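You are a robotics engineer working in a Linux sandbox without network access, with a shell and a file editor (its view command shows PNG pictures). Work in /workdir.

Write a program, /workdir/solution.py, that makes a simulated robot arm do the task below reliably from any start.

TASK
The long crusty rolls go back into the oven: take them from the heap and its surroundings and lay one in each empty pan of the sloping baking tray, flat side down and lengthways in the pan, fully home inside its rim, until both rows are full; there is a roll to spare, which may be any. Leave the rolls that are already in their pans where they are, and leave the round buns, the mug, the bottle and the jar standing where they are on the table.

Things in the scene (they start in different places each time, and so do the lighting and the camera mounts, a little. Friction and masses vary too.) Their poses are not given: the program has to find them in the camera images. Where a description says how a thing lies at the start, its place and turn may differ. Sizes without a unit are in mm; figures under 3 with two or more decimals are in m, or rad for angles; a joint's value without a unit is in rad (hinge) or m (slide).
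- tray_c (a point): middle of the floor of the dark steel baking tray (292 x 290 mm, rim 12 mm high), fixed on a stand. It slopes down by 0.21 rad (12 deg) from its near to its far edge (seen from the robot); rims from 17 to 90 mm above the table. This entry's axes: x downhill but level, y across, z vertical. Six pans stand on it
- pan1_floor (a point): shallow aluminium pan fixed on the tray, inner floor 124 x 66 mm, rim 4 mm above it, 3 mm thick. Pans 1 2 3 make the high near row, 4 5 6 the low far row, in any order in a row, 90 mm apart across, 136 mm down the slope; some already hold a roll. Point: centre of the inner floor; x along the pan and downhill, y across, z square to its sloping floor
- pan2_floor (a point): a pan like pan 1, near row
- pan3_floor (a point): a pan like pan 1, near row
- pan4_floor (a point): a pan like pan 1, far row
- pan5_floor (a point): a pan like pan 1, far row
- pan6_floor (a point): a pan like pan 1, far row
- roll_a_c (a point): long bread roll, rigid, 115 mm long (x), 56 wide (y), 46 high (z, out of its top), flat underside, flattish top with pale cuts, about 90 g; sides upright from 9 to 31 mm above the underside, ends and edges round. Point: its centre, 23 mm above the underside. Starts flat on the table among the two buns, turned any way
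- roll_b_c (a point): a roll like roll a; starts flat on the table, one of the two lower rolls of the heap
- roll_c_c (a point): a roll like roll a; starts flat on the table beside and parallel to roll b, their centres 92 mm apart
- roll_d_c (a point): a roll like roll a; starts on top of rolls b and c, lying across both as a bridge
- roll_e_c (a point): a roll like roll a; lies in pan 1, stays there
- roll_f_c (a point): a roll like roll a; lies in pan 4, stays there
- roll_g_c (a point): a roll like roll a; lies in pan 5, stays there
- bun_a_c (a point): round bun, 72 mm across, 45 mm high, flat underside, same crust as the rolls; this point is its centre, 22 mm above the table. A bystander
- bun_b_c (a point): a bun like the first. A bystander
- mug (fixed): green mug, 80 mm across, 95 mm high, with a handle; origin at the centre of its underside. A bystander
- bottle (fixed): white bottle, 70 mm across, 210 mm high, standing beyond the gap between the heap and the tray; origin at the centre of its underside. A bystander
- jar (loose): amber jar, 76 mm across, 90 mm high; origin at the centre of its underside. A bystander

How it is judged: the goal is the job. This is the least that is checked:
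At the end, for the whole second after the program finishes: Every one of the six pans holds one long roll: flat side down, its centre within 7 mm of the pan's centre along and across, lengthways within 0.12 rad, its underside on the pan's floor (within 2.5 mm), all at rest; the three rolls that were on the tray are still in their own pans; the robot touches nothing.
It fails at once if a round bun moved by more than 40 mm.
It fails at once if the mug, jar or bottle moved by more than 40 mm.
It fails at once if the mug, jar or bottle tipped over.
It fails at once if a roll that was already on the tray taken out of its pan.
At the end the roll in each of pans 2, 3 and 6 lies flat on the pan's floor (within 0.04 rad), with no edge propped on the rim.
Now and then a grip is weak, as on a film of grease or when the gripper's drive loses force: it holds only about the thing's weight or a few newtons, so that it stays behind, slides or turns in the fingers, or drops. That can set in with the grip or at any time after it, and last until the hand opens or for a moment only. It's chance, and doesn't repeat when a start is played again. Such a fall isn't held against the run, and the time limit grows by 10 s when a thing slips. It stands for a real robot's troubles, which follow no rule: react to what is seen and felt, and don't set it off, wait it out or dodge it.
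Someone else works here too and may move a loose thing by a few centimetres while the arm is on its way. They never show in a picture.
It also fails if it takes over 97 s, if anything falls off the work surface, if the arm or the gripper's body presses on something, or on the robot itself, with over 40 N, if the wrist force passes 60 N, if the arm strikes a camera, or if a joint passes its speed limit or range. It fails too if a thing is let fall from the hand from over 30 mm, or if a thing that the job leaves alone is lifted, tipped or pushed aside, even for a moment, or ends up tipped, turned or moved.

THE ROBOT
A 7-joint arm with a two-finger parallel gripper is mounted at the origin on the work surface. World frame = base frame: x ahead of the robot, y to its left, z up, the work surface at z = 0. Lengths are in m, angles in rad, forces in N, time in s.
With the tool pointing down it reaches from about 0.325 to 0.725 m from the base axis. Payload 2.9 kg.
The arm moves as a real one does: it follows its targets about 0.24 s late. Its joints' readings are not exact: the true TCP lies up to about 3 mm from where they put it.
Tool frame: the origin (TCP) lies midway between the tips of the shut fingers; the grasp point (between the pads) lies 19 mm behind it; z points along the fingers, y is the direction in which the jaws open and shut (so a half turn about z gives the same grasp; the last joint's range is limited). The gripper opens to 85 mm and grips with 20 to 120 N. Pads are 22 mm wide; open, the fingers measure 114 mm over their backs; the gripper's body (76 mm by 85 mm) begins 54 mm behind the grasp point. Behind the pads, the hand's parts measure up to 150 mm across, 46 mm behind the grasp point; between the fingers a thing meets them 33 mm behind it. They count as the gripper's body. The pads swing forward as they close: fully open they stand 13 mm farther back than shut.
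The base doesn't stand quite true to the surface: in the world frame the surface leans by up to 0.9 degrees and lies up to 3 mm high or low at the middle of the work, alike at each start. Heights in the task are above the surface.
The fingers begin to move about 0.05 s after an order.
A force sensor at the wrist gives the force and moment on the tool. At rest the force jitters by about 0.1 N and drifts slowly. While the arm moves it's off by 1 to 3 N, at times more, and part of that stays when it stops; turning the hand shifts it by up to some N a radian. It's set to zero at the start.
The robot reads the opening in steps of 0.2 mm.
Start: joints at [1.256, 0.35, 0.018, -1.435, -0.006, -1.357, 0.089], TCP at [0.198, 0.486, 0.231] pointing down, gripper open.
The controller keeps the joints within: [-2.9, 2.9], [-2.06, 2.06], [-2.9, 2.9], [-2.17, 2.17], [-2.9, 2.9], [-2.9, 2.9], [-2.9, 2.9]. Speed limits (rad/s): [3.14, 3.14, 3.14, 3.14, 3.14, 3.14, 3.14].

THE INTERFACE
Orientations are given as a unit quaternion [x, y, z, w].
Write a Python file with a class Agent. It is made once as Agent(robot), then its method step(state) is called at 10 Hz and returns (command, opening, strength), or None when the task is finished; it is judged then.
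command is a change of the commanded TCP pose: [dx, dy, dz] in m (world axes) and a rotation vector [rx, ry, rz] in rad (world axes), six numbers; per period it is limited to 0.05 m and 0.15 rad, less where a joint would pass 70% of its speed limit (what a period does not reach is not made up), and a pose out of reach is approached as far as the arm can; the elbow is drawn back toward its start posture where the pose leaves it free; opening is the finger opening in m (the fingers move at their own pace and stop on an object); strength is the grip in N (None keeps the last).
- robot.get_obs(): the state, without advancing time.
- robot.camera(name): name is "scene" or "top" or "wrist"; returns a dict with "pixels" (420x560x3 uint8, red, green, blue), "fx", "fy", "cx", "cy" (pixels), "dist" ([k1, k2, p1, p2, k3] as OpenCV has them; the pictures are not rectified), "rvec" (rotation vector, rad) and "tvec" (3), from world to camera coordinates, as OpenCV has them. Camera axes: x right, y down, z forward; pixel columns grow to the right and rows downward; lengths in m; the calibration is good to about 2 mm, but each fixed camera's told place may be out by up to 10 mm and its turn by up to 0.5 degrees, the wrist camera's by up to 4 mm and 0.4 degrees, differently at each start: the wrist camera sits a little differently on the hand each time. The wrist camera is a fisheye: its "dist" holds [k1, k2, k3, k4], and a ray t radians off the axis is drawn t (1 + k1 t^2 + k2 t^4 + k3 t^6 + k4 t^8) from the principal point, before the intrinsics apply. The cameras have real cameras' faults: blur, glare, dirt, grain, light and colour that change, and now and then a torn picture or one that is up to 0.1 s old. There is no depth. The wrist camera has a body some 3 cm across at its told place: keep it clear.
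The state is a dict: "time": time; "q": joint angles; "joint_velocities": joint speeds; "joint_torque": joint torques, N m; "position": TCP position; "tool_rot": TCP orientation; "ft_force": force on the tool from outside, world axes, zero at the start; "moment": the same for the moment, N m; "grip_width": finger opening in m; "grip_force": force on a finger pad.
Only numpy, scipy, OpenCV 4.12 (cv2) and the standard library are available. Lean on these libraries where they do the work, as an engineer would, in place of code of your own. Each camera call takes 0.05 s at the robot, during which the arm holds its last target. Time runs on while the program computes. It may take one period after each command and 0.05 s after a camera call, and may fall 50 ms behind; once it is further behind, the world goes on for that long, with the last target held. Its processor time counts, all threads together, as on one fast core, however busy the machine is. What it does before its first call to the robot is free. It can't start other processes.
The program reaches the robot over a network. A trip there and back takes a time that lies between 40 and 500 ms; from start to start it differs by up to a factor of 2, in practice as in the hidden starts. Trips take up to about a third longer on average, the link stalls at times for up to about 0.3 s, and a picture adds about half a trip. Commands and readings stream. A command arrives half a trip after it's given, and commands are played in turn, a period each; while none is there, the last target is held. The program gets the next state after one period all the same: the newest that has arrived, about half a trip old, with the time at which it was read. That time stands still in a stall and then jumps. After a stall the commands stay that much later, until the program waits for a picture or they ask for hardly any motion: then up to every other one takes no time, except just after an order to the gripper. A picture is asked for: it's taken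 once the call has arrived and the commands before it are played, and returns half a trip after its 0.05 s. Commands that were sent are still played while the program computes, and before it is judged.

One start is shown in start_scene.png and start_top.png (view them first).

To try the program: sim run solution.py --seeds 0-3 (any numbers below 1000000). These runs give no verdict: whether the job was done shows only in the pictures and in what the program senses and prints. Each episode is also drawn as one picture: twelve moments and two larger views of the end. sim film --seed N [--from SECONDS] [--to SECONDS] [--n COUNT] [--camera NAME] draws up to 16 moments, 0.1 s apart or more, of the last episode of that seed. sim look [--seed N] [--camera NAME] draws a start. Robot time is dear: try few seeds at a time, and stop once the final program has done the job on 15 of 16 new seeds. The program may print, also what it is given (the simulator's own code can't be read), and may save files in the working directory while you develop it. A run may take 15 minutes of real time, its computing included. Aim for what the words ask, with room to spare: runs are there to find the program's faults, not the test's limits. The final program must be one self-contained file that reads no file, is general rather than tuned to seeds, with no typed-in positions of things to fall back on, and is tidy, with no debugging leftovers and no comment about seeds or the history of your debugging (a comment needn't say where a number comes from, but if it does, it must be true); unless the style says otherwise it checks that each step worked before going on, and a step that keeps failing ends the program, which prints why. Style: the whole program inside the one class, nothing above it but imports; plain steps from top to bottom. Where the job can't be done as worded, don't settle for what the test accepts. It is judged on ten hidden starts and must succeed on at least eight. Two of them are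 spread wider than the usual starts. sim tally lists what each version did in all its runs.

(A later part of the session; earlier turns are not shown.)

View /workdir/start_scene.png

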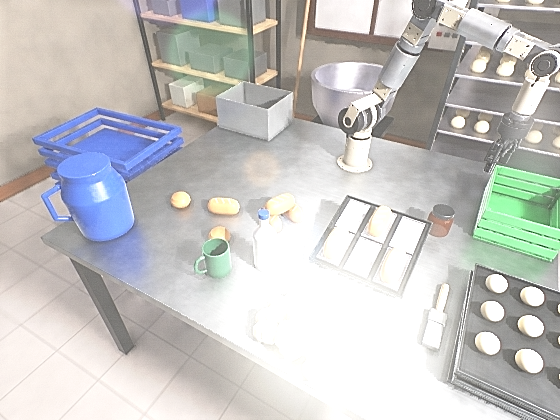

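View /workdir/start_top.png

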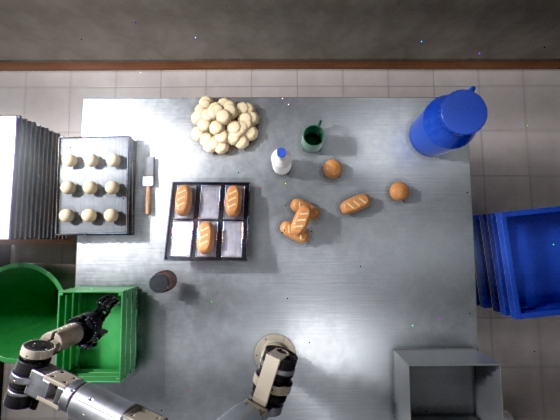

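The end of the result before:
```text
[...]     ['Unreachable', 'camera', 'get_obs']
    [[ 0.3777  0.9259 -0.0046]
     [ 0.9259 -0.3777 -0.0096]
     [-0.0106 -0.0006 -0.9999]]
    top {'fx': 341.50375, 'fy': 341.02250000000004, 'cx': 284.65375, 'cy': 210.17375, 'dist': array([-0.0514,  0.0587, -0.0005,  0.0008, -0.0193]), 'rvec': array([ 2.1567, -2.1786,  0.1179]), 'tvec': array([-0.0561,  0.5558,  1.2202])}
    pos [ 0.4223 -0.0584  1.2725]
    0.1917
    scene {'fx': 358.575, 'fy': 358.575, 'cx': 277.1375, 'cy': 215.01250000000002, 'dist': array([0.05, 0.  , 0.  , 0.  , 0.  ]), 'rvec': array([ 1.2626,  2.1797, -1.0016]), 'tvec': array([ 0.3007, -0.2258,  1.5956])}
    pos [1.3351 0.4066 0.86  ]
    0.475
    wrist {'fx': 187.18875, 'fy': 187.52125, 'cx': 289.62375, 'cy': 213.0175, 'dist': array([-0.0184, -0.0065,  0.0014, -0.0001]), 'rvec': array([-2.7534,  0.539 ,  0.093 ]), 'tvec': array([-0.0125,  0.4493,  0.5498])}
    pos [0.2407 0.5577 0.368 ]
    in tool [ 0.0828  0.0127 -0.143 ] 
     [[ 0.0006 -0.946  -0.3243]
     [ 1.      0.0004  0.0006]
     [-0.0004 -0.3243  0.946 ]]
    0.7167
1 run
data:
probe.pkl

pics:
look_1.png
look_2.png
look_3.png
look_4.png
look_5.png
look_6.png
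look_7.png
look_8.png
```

```bash
cd /workdir; cat > survey.py <<'E'
import numpy as np, pickle, time, cv2, os
from scipy.spatial.transform import Rotation as R
class Agent:
    def __init__(s, robot):
        s.r=robot; s.g=None; s.log=[]; s.pics=[]; s.op=0.085
    def step(s, st):
        s.st=st
        if s.g is None:
            s.p=np.array(st['position']); s.R=R.from_quat(st['tool_rot']); s.g=s.main()
        c=next(s.g,None)
        s.log.append((st,s.p.copy(),s.R.as_quat()))
        if c is None:
            n=len([f for f in os.listdir('data') if f.startswith('sv')])
            pickle.dump((s.log,s.pics),open(f'data/sv{n}.pkl','wb')); return None
        return c,s.op,40
    def move(s,p,yaw,tilt=0):
        Rg=R.from_euler('z',yaw)*R.from_euler('y',tilt)*R.from_euler('x',np.pi)
        d=np.array(p)-s.p; w=(Rg*s.R.inv()).as_rotvec()
        n=int(max(np.linalg.norm(d)/0.025,np.linalg.norm(w)/0.08,2))+2
        u=np.diff((1-np.cos(np.linspace(0,np.pi,n+1)))/2)
        for k in u:
            s.p=s.p+k*d; s.R=R.from_rotvec(k*w)*s.R
            yield np.r_[k*d,k*w]
        for i in range(6): yield np.zeros(6)
    def pic(s,n):
        c=s.r.camera(n); c['st']=s.r.get_obs(); c['name']=n; s.pics.append(c)
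    def main(s):
        s.pic('top'); s.pic('scene')
        for p,y,t in [((.42,.24,.23),0,0),((.45,.22,.16),0,.21),((.42,-.15,.22),0,0),((.46,-.13,.15),-1.2,0)]:
            yield from s.move(p,y,t); s.pic('wrist')
            print(s.st['time'],np.round(s.r.get_obs()['position']-s.p,4),np.round(s.st['q'],2),np.round(s.st['ft_force'],2))
        s.pic('top')
E
sim run survey.py --seeds 1; sim run survey.py --seeds 2;  sim run survey.py --seeds 5; python3 -c "
import cv2,numpy as np,pickle
for k in range(3):
  l,p=pickle.load(open(f'data/sv{k}.pkl','rb'))
  I=[c['pixels'][...,::-1] for c in p if c['name']=='wrist']
  cv2.imwrite(f'm{k}.png',cv2.resize(np.vstack([np.hstack(I[0:2]),np.hstack(I[2:4])]),None,fx=1.5,fy=1.5,interpolation=cv2.INTER_CUBIC))
"
```

View /workdir/m0.png

View /workdir/m1.png

View /workdir/m2.png

```text
seed 1: ran (11.37 s)
  peaks (forces smoothed over 0.04 s; joint_speed as a share of its limit): {'wrist_N': 2.3, 'joint_speed': 0.35}
  printed:
    2.7083 [0.0013 0.0032 0.0043] [ 0.82  0.31 -0.26 -1.51  0.08 -1.33  0.55] [-1.3   0.28  0.53]
    4.125 [0.0004 0.003  0.0056] [ 0.58  0.5  -0.13 -1.41  0.15 -1.42  0.42] [-0.76  0.02  0.62]
    6.7333 [0.0014 0.0028 0.0059] [-0.02  0.22 -0.26 -1.64  0.06 -1.28 -0.29] [-1.11 -0.2   0.9 ]
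    9.375 [0.0004 0.0024 0.0042] [ 0.02  0.35 -0.24 -1.66  0.08 -1.13  0.95] [-1.74  0.86  0.64]
seed 1 drawn, picture: /workdir/pics/film_2_1.png
1 run
seed 2: ran (10.86 s)
  peaks (forces smoothed over 0.04 s; joint_speed as a share of its limit): {'wrist_N': 2.24, 'joint_speed': 0.35}
  printed:
    2.6333 [0.0011 0.0031 0.0042] [ 0.82  0.31 -0.26 -1.51  0.08 -1.33  0.55] [-0.31 -0.47  0.65]
    3.9417 [0.0002 0.0032 0.0057] [ 0.57  0.5  -0.13 -1.41  0.15 -1.42  0.42] [0.13 0.04 0.86]
    6.4583 [0.0014 0.0028 0.0058] [-0.02  0.22 -0.26 -1.64  0.06 -1.28 -0.29] [-0.27 -0.18  0.72]
    9.0417 [0.0005 0.0024 0.0044] [ 0.01  0.35 -0.24 -1.66  0.08 -1.13  0.95] [-0.56 -0.07  0.78]
seed 2 drawn, picture: /workdir/pics/film_3_2.png
1 run
seed 5: ran (11.57 s)
  peaks (forces smoothed over 0.04 s; joint_speed as a share of its limit): {'wrist_N': 2.37, 'joint_speed': 0.32}
  printed:
    2.875 [0.0013 0.0032 0.0043] [ 0.82  0.31 -0.26 -1.51  0.08 -1.33  0.55] [ 0.39 -0.03  0.56]
    4.3 [0.0005 0.003  0.0055] [ 0.58  0.5  -0.13 -1.41  0.15 -1.42  0.42] [ 0.67 -0.22  0.76]
    6.925 [0.0015 0.0027 0.0059] [-0.02  0.22 -0.26 -1.64  0.06 -1.28 -0.29] [ 0.67 -0.16  0.3 ]
    9.4917 [0.0005 0.0024 0.0043] [ 0.02  0.35 -0.25 -1.66  0.08 -1.13  0.95] [ 0.88 -0.91  0.72]
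seed 5 drawn, picture: /workdir/pics/film_4_5.png
1 run
```

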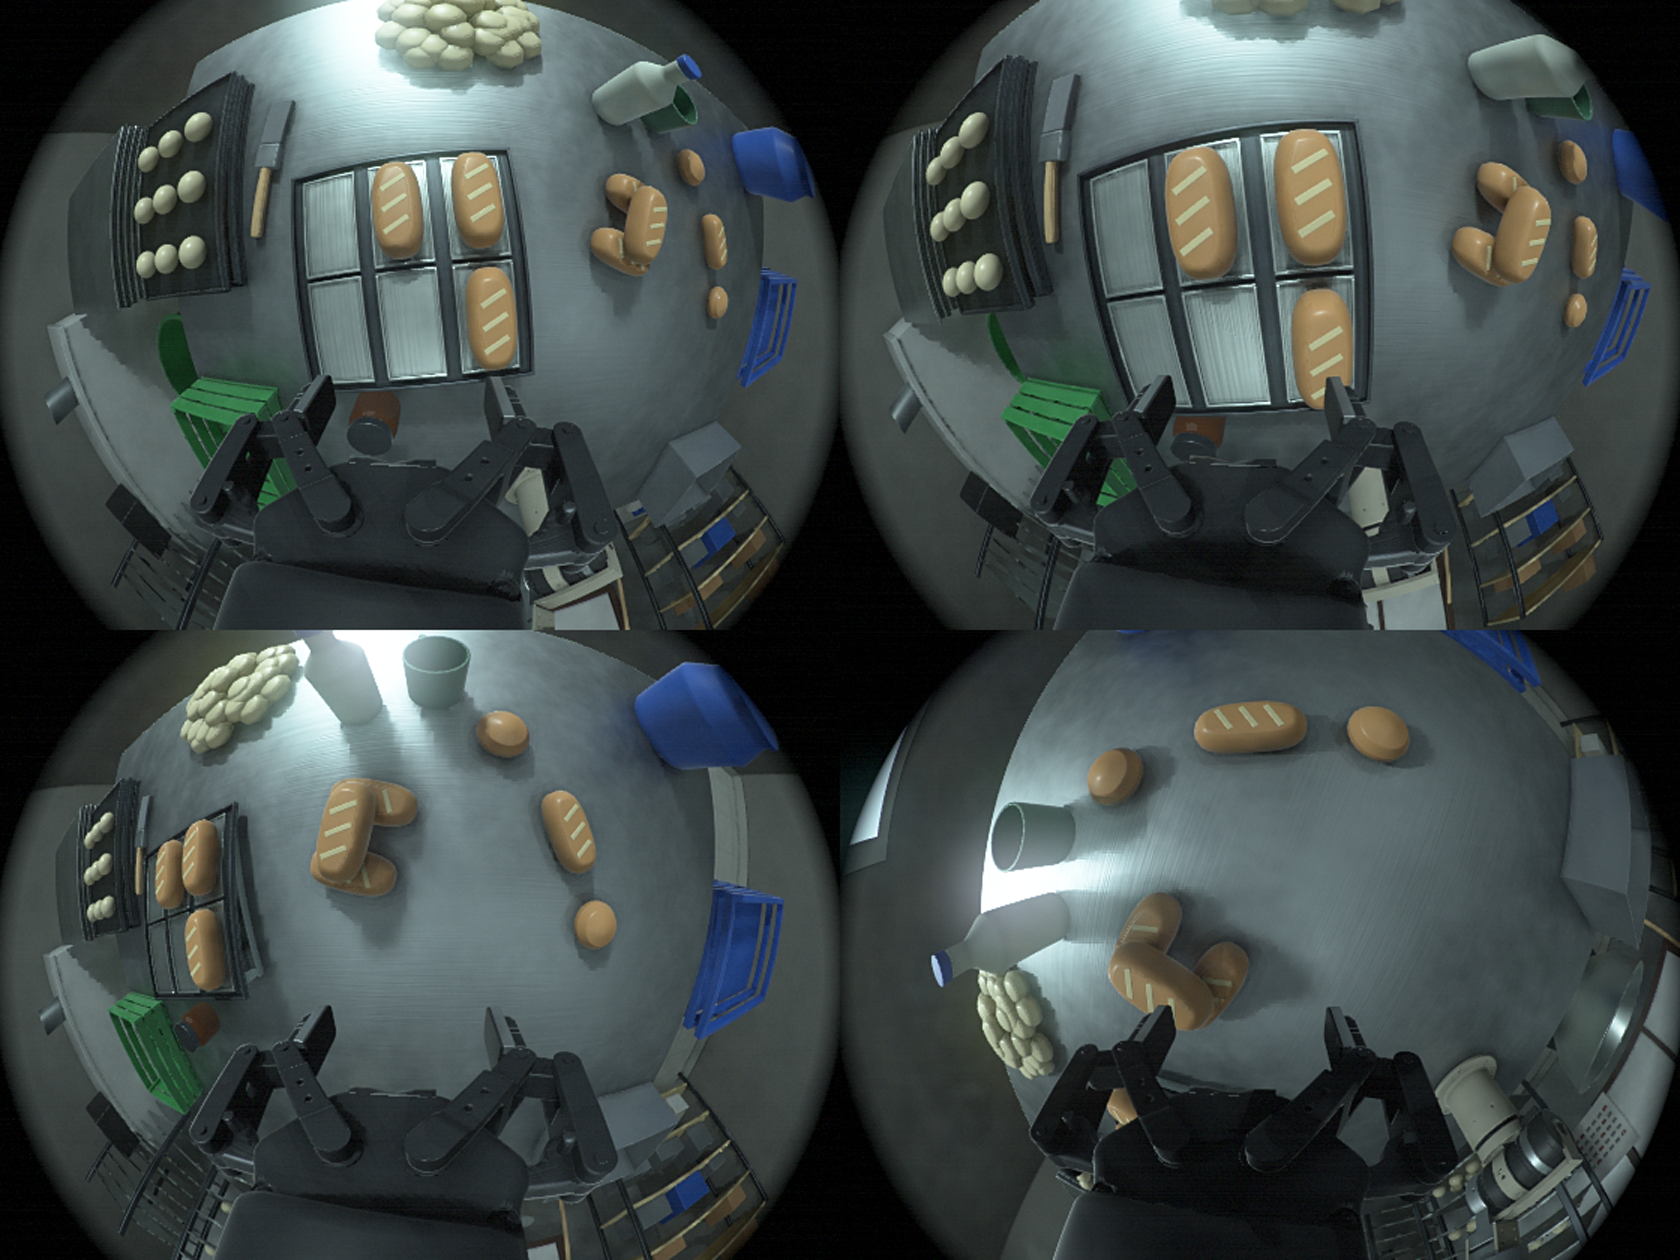

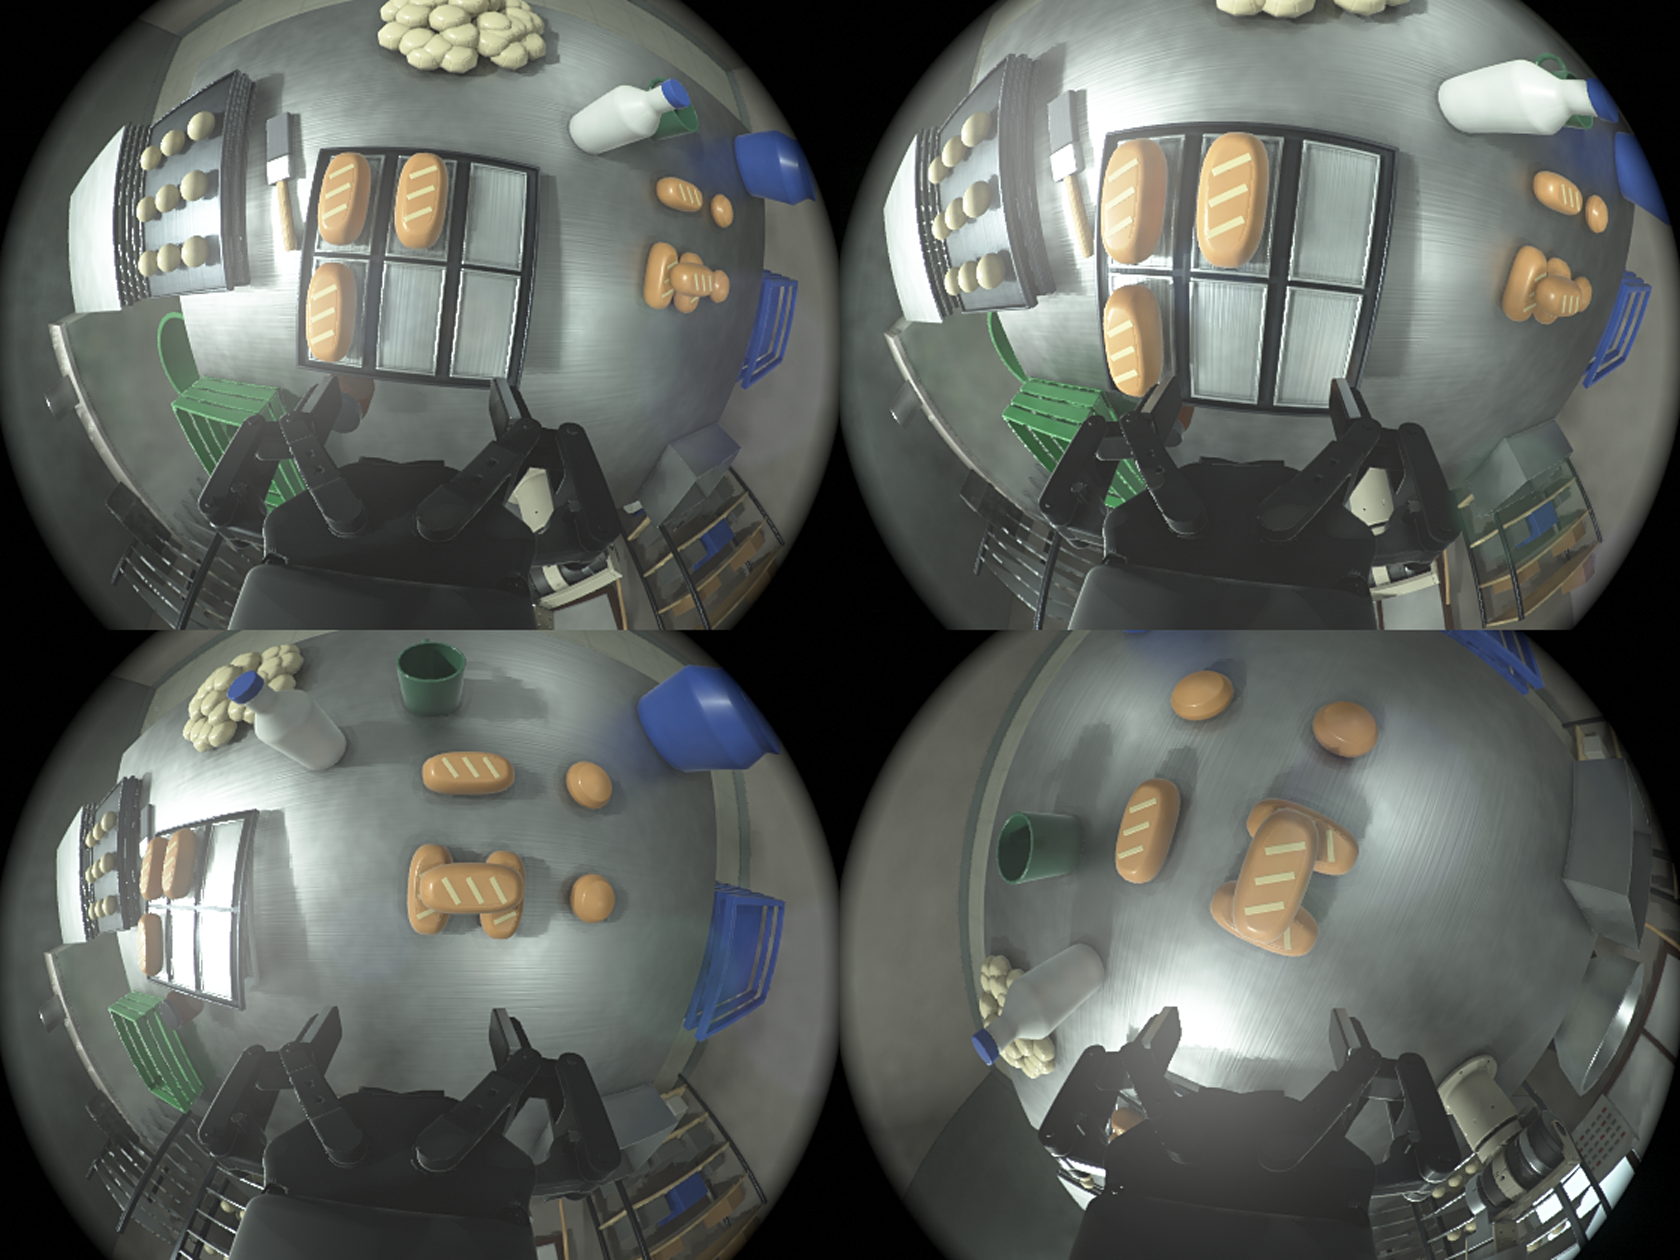

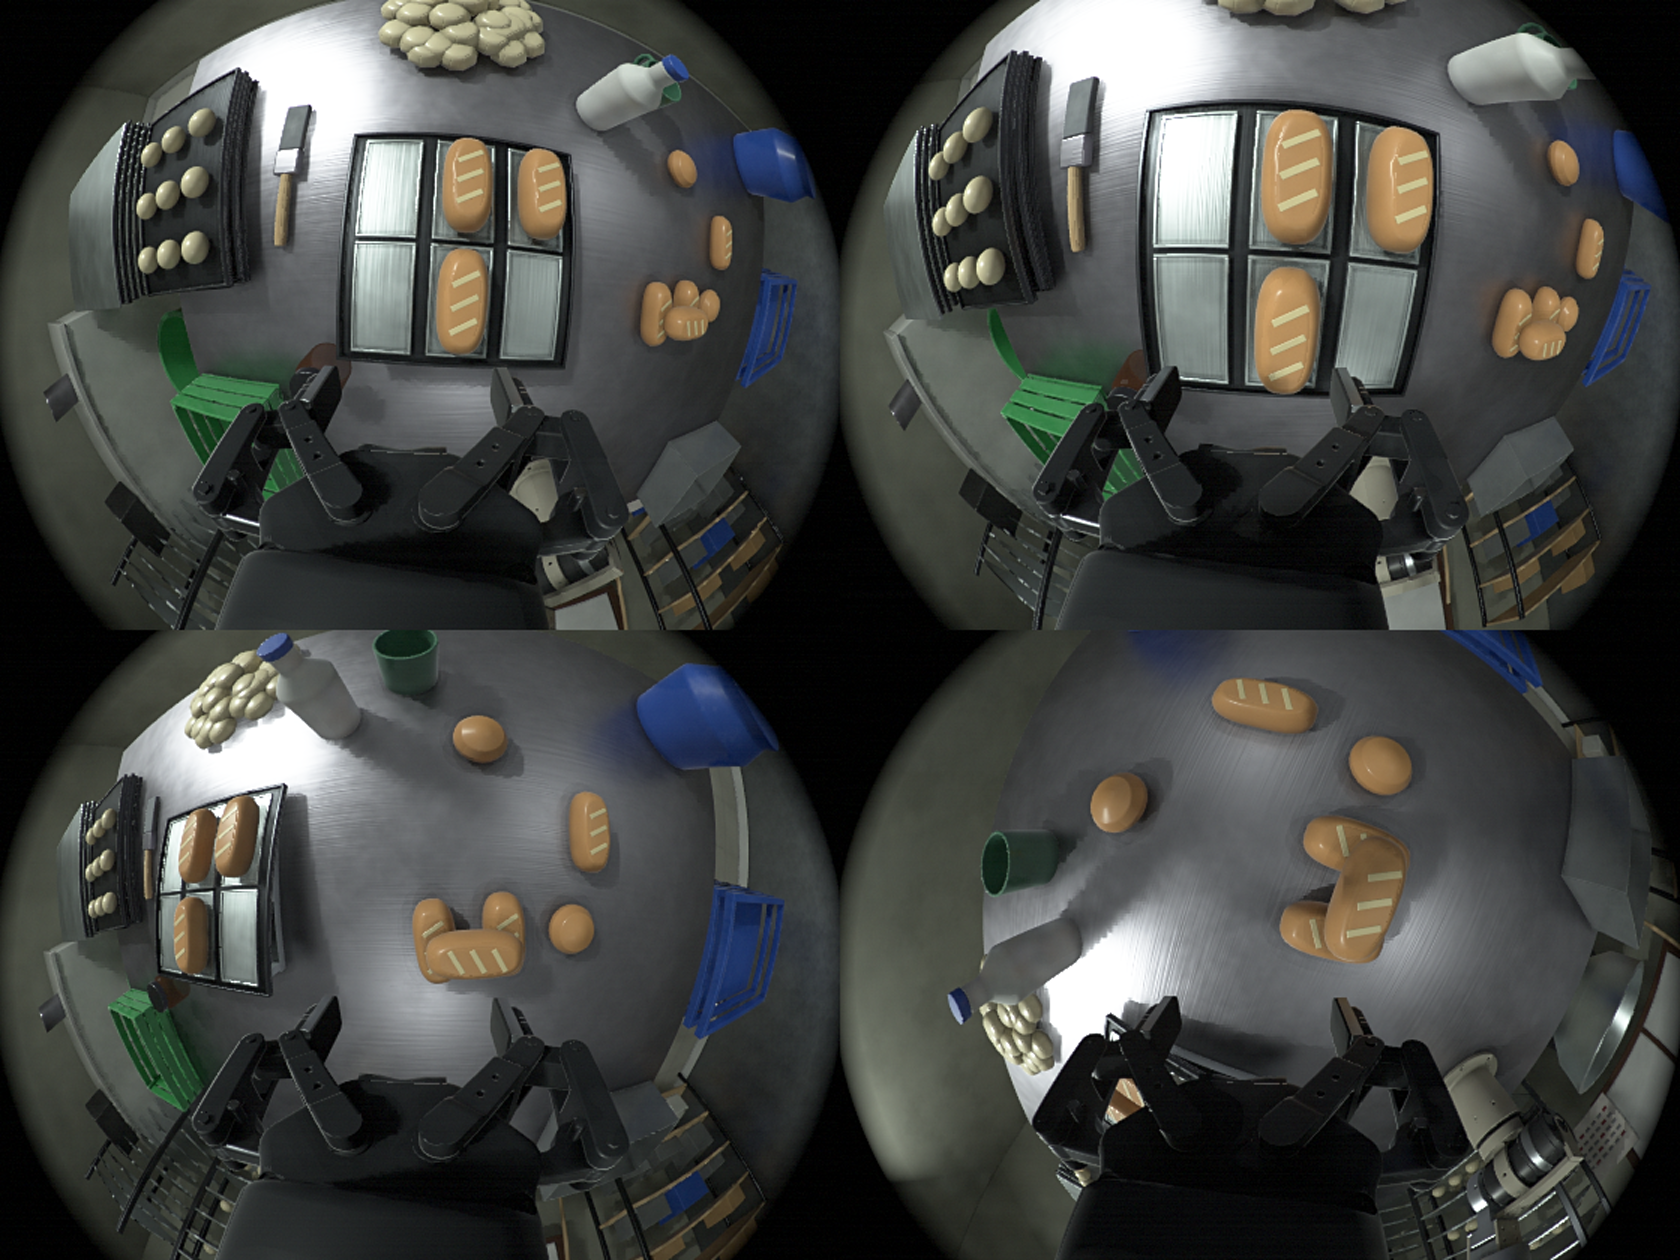

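```bash
cd /workdir; cat > u.py <<'E'
import cv2,numpy as np,pickle
from scipy.spatial.transform import Rotation as R
np.set_printoptions(precision=4,suppress=True,linewidth=160)
def proj(c,P):
    P=np.asarray(P,float); sh=P.shape[:-1]
    K=np.array([[c['fx'],0,c['cx']],[0,c['fy'],c['cy']],[0,0,1]])
    f=cv2.fisheye.projectPoints if len(c['dist'])==4 else cv2.projectPoints
    return f(P.reshape(-1,1,3),np.array(c['rvec'],float),np.array(c['tvec'],float),K,np.array(c['dist'],float))[0].reshape(*sh,2)
def rect(c,o,ex,ey,half,res):
    g=np.arange(-half,half,res); A,B=np.meshgrid(g,g,indexing='ij')
    P=np.array(o)-A[...,None]*np.array(ex)-B[...,None]*np.array(ey)
    uv=proj(c,P).astype(np.float32)
    return cv2.remap(np.ascontiguousarray(c['pixels'][...,::-1]),uv,None,cv2.INTER_CUBIC)
E
python3 -c "
from u import *
rows=[]
for k,o in enumerate([(.48,.22),(.48,.28),(.51,.16)]):
  l,p=pickle.load(open(f'data/sv{k}.pkl','rb'))
  W=[c for c in p if c['name']=='wrist']
  rows.append(rect(W[1],(*o,.052),(np.cos(.21),0,-np.sin(.21)),(0,1,0),.2,.0005))
l,p=pickle.load(open(f'data/sv1.pkl','rb'));W=[c for c in p if c['name']=='wrist']
rows.append(rect(W[3],(.52,-.22,.046),(1,0,0),(0,1,0),.16,.0004)[:800,:800])
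cv2.imwrite('m.png',np.vstack([np.hstack(rows[:2]),np.hstack(rows[2:])]))
# kinematics
from scipy.optimize import least_squares
def fk(q,x):
  T=np.eye(3);p=np.array([0,0,x[0]])
  for a,v,d in zip('zyzyzyz',q*np.array([1,1,1,-1,1,-1,1]),[0,x[1],0,x[2],0,x[3],0]):
    T=T@R.from_euler(a,v).as_matrix(); p=p+T[:,2]*d
  return p,T
r=least_squares(lambda x:np.concatenate([fk(s['q'],x)[0]-s['position'] for s,_,_ in l]),[.3,.4,.4,.3]);print(r.x,np.abs(r.fun).max())
for s,p,q in l[:45]: print(round(s['time'],2),s['position']-p,s['ft_force'])
"
```

View /workdir/m.png

```text
[ 0.2201  0.1002  0.465  -0.0282] 0.05365242555024216
0.0 [-0.0021  0.0023 -0.    ] [0. 0. 0.]
0.53 [-0.0085  0.0093 -0.    ] [ 0.0338 -0.0754  0.4736]
0.63 [-0.0188  0.0206 -0.0002] [0.0632 0.112  0.528 ]
0.73 [-0.0325  0.0357 -0.0005] [-0.0598 -0.0231  0.4832]
0.81 [-0.0481  0.0535 -0.0002] [-0.0569  0.1154  0.9231]
0.93 [-0.0632  0.0703  0.0024] [0.4978 0.0912 1.3038]
1.02 [-0.075   0.0838  0.0031] [0.1626 0.1093 1.3567]
1.12 [-0.0832  0.094   0.0035] [-0.1094  0.2786  1.107 ]
1.23 [-0.0875  0.0998  0.0038] [-0.8422 -0.7832  0.9474]
1.33 [-0.0902  0.1034  0.0039] [ 0.0361 -0.9591 -1.0585]
1.42 [-0.093   0.1069  0.0039] [ 0.746  -1.1268 -1.9657]
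1.52 [-0.089   0.1031  0.004 ] [ 1.125   0.4592 -0.6269]
1.62 [-0.08    0.0934  0.0042] [ 0.6682 -0.4795 -0.3447]
1.73 [-0.0696  0.0818  0.0047] [ 0.3297 -0.8946 -0.281 ]
1.83 [-0.055   0.0629  0.0055] [ 0.984  -0.0907  0.5546]
1.93 [-0.0398  0.043   0.0052] [-1.355  -1.4078  0.4616]
2.02 [-0.027   0.0288  0.0055] [-0.7855  0.6286  0.335 ]
2.1 [-0.0179  0.0187  0.0058] [ 0.4461 -0.4558  0.0627]
2.23 [-0.0077  0.0082  0.006 ] [-0.0759  0.1907  0.2686]
2.33 [-0.0027  0.0031  0.0059] [ 0.2021 -0.4238  0.5028]
2.42 [-0.0011  0.002   0.0057] [-0.2254 -0.0054  0.8355]
2.53 [-0.0008  0.0027  0.0052] [-0.2804 -0.2085  0.5915]
2.63 [-0.0031  0.0048  0.0115] [-0.3129 -0.4739  0.6486]
2.92 [-0.0089  0.0101  0.0288] [-0.3307 -0.0087  0.6184]
3.04 [-0.0178  0.0162  0.0514] [-0.2649 -0.3384  1.0434]
3.13 [-0.0251  0.0205  0.0686] [-0.2463 -0.2069  1.0316]
3.23 [-0.0297  0.0217  0.0693] [-1.5267  0.2431  0.5797]
3.33 [-0.0244  0.0174  0.0574] [ 0.2193 -1.1909  1.4533]
3.43 [-0.0163  0.0134  0.0416] [-0.4597  0.8447  1.2698]
3.53 [-0.0094  0.0078  0.0263] [1.2314 0.4965 0.7412]
3.63 [-0.0031  0.0003  0.0157] [ 0.7353 -2.4228  0.1442]
3.73 [-0.0015  0.0013  0.0105] [-0.4068 -0.2705  0.2846]
3.84 [-0.0002  0.0012  0.0079] [-0.3527 -0.3311  1.0412]
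3.94 [0.0002 0.0053 0.0062] [0.1255 0.042  0.8553]
4.27 [0.0017 0.0154 0.0035] [-0.059  -0.1997  0.8344]
4.36 [0.0032 0.0305 0.0009] [-0.2961 -0.2692  0.77  ]
4.46 [ 0.0054  0.0503 -0.0026] [0.2023 0.5018 1.3017]
4.54 [ 0.006   0.0727 -0.0074] [-1.0194 -0.0526  0.6344]
4.67 [ 0.0064  0.0943 -0.0103] [0.2219 0.2212 1.2514]
4.73 [ 0.0076  0.1199 -0.0138] [0.1882 1.0183 1.4732]
4.73 [ 0.0103  0.1535 -0.0192] [0.1882 1.0183 1.4732]
4.96 [ 0.0121  0.1407 -0.0165] [-1.2576 -0.6374 -0.0768]
5.06 [ 0.0145  0.1516 -0.0185] [-0.4616 -0.4009  0.0226]
5.16 [ 0.0155  0.1616 -0.0204] [-0.5388 -0.5106  0.3952]
5.25 [ 0.0155  0.1696 -0.0211] [0.5979 0.4951 0.765 ]
```

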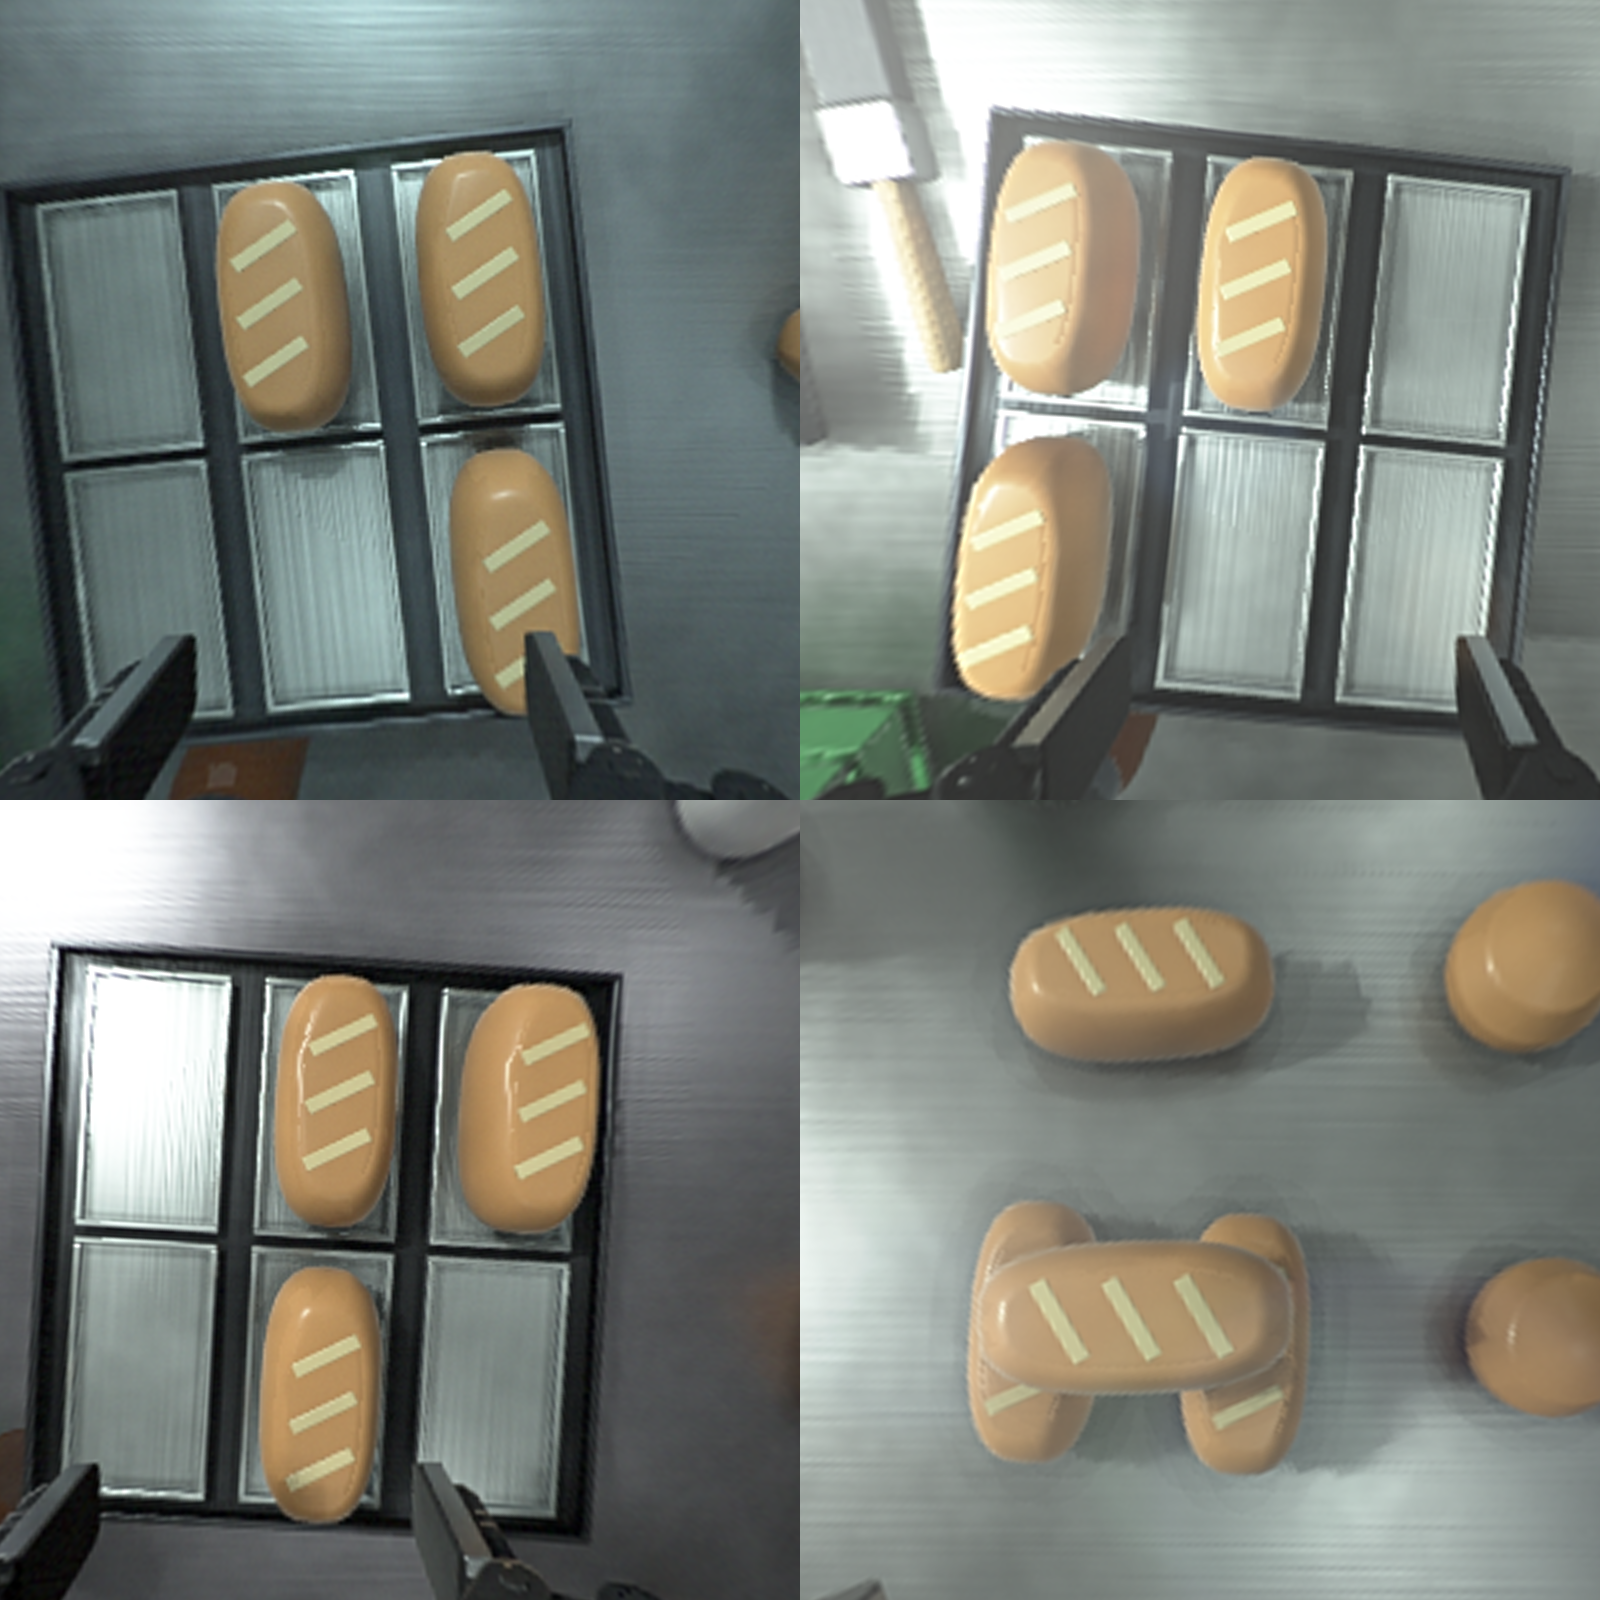

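```bash
cd /workdir; python3 -c "
from u import *
import itertools
out=[]
for k in range(3):
  l,p=pickle.load(open(f'data/sv{k}.pkl','rb'))
  W=[c for c in p if c['name']=='wrist']
  for c in W:
    s=c['st'];Rt=R.from_quat(s['tool_rot']).as_matrix();Rc=R.from_rotvec(c['rvec']).as_matrix(); print(Rt.T@(-Rc.T@c['tvec']-s['position']),R.from_matrix(Rt.T@Rc.T).as_rotvec(),c['fx'],c['cx'])
  row=[]
  for c in (W[1],W[2]):
    I=c['pixels'][50:300,140:440].astype(np.float32); r,g,b=I.transpose(2,0,1)
    cr=(r-b)/(r+20); pale=(r-g)/(r+20)
    row+=[np.clip(cr*350+60,0,255),np.clip(pale*600+80,0,255)]
  out.append(np.hstack(row))
cv2.imwrite('m.png',cv2.resize(np.vstack(out),None,fx=1.5,fy=1.5))
l,p=pickle.load(open(f'data/sv1.pkl','rb'));W=[c for c in p if c['name']=='wrist']
cv2.imwrite('m1.png',cv2.resize(W[1]['pixels'][70:290,160:390,::-1],None,fx=6,fy=6,interpolation=cv2.INTER_CUBIC))
I=W[1]['pixels'];print(I[150,255:268],I[120:145,262])
from scipy.optimize import least_squares
for sg in itertools.product([1,-1],repeat=3):
 def fk(q,x):
  T=np.eye(3);p=np.array([0,0,x[0]])
  for a,v,d in zip('zyzyzyz',q*np.array([1,sg[0],1,sg[1],1,sg[2],1]),[0,x[1],0,x[2],0,x[3],0]):
    T=T@R.from_euler(a,v).as_matrix(); p=p+T[:,2]*d
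  return p,T
 r=least_squares(lambda x:np.concatenate([fk(s['q'],x)[0]-s['position'] for s,_,_ in l[::3]]),[.3,.4,.4,.3]);print(sg,r.x,np.abs(r.fun).max())
"
```

View /workdir/m.png

View /workdir/m1.png

```text
[ 0.0821  0.013  -0.143 ] [-0.2592 -0.26    1.5546] 187.18875 289.62375
[ 0.082   0.0126 -0.1431] [-0.2584 -0.2601  1.5544] 187.18875 289.62375
[ 0.0824  0.0125 -0.1422] [-0.2601 -0.2605  1.5543] 187.18875 289.62375
[ 0.0825  0.0127 -0.1436] [-0.2581 -0.2607  1.5547] 187.18875 289.62375
[ 0.0822  0.013  -0.1431] [-0.2589 -0.2599  1.5546] 187.18875 289.62375
[ 0.0823  0.0127 -0.143 ] [-0.2588 -0.2598  1.5547] 187.18875 289.62375
[ 0.0824  0.0126 -0.1423] [-0.2602 -0.2602  1.5544] 187.18875 289.62375
[ 0.0826  0.0127 -0.1436] [-0.2582 -0.2605  1.5546] 187.18875 289.62375
[ 0.0822  0.013  -0.1429] [-0.2593 -0.2599  1.5547] 187.18875 289.62375
[ 0.082   0.0126 -0.143 ] [-0.2583 -0.2605  1.5543] 187.18875 289.62375
[ 0.0824  0.0125 -0.1422] [-0.26   -0.2606  1.5543] 187.18875 289.62375
[ 0.0825  0.0127 -0.1436] [-0.2581 -0.2606  1.5546] 187.18875 289.62375
[[238 237 191]
 [237 237 191]
 [236 235 190]
 [236 235 189]
 [236 235 189]
 [236 236 189]
 [237 236 190]
 [237 237 190]
 [236 234 185]
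 [228 220 169]
 [218 195 145]
 [216 182 131]
 [219 181 128]] [[224 187 133]
 [223 186 133]
 [224 187 134]
 [223 186 132]
 [221 186 132]
 [229 213 158]
 [240 239 191]
 [238 238 193]
 [238 237 192]
 [239 238 194]
 [240 238 191]
 [219 197 147]
 [220 183 130]
 [222 183 131]
 [221 183 131]
 [221 184 131]
 [221 184 131]
 [222 184 132]
 [221 184 131]
 [221 184 131]
 [221 183 131]
 [221 183 131]
 [221 184 131]
 [221 183 130]
 [221 182 129]]
(1, 1, 1) [-0.2097  0.7817 -0.3873  0.2453] 0.09167506495806543
(1, 1, -1) [-0.2282  0.7083 -0.2762 -0.1528] 0.07315144847987376
(1, -1, 1) [ 0.2796  0.1027  0.4842 -0.0337] 0.05226348310601636
(1, -1, -1) [ 0.2213  0.103   0.4645 -0.0241] 0.05348081500511764
(-1, 1, 1) [ 0.1687 -0.0996 -0.4631  0.0045] 0.1072078888455634
(-1, 1, -1) [ 0.0528 -0.0784 -0.5196  0.0892] 0.09672323688808013
(-1, -1, 1) [ 0.6684 -0.7745  0.2546  0.196 ] 0.14819115164834548
(-1, -1, -1) [ 0.6706 -0.9369  0.4018 -0.3604] 0.17188669319284985
[ WARN:0@1.594] global loadsave.cpp:1063 imwrite_ Unsupported depth image for selected encoder is fallbacked to CV_8U.
```

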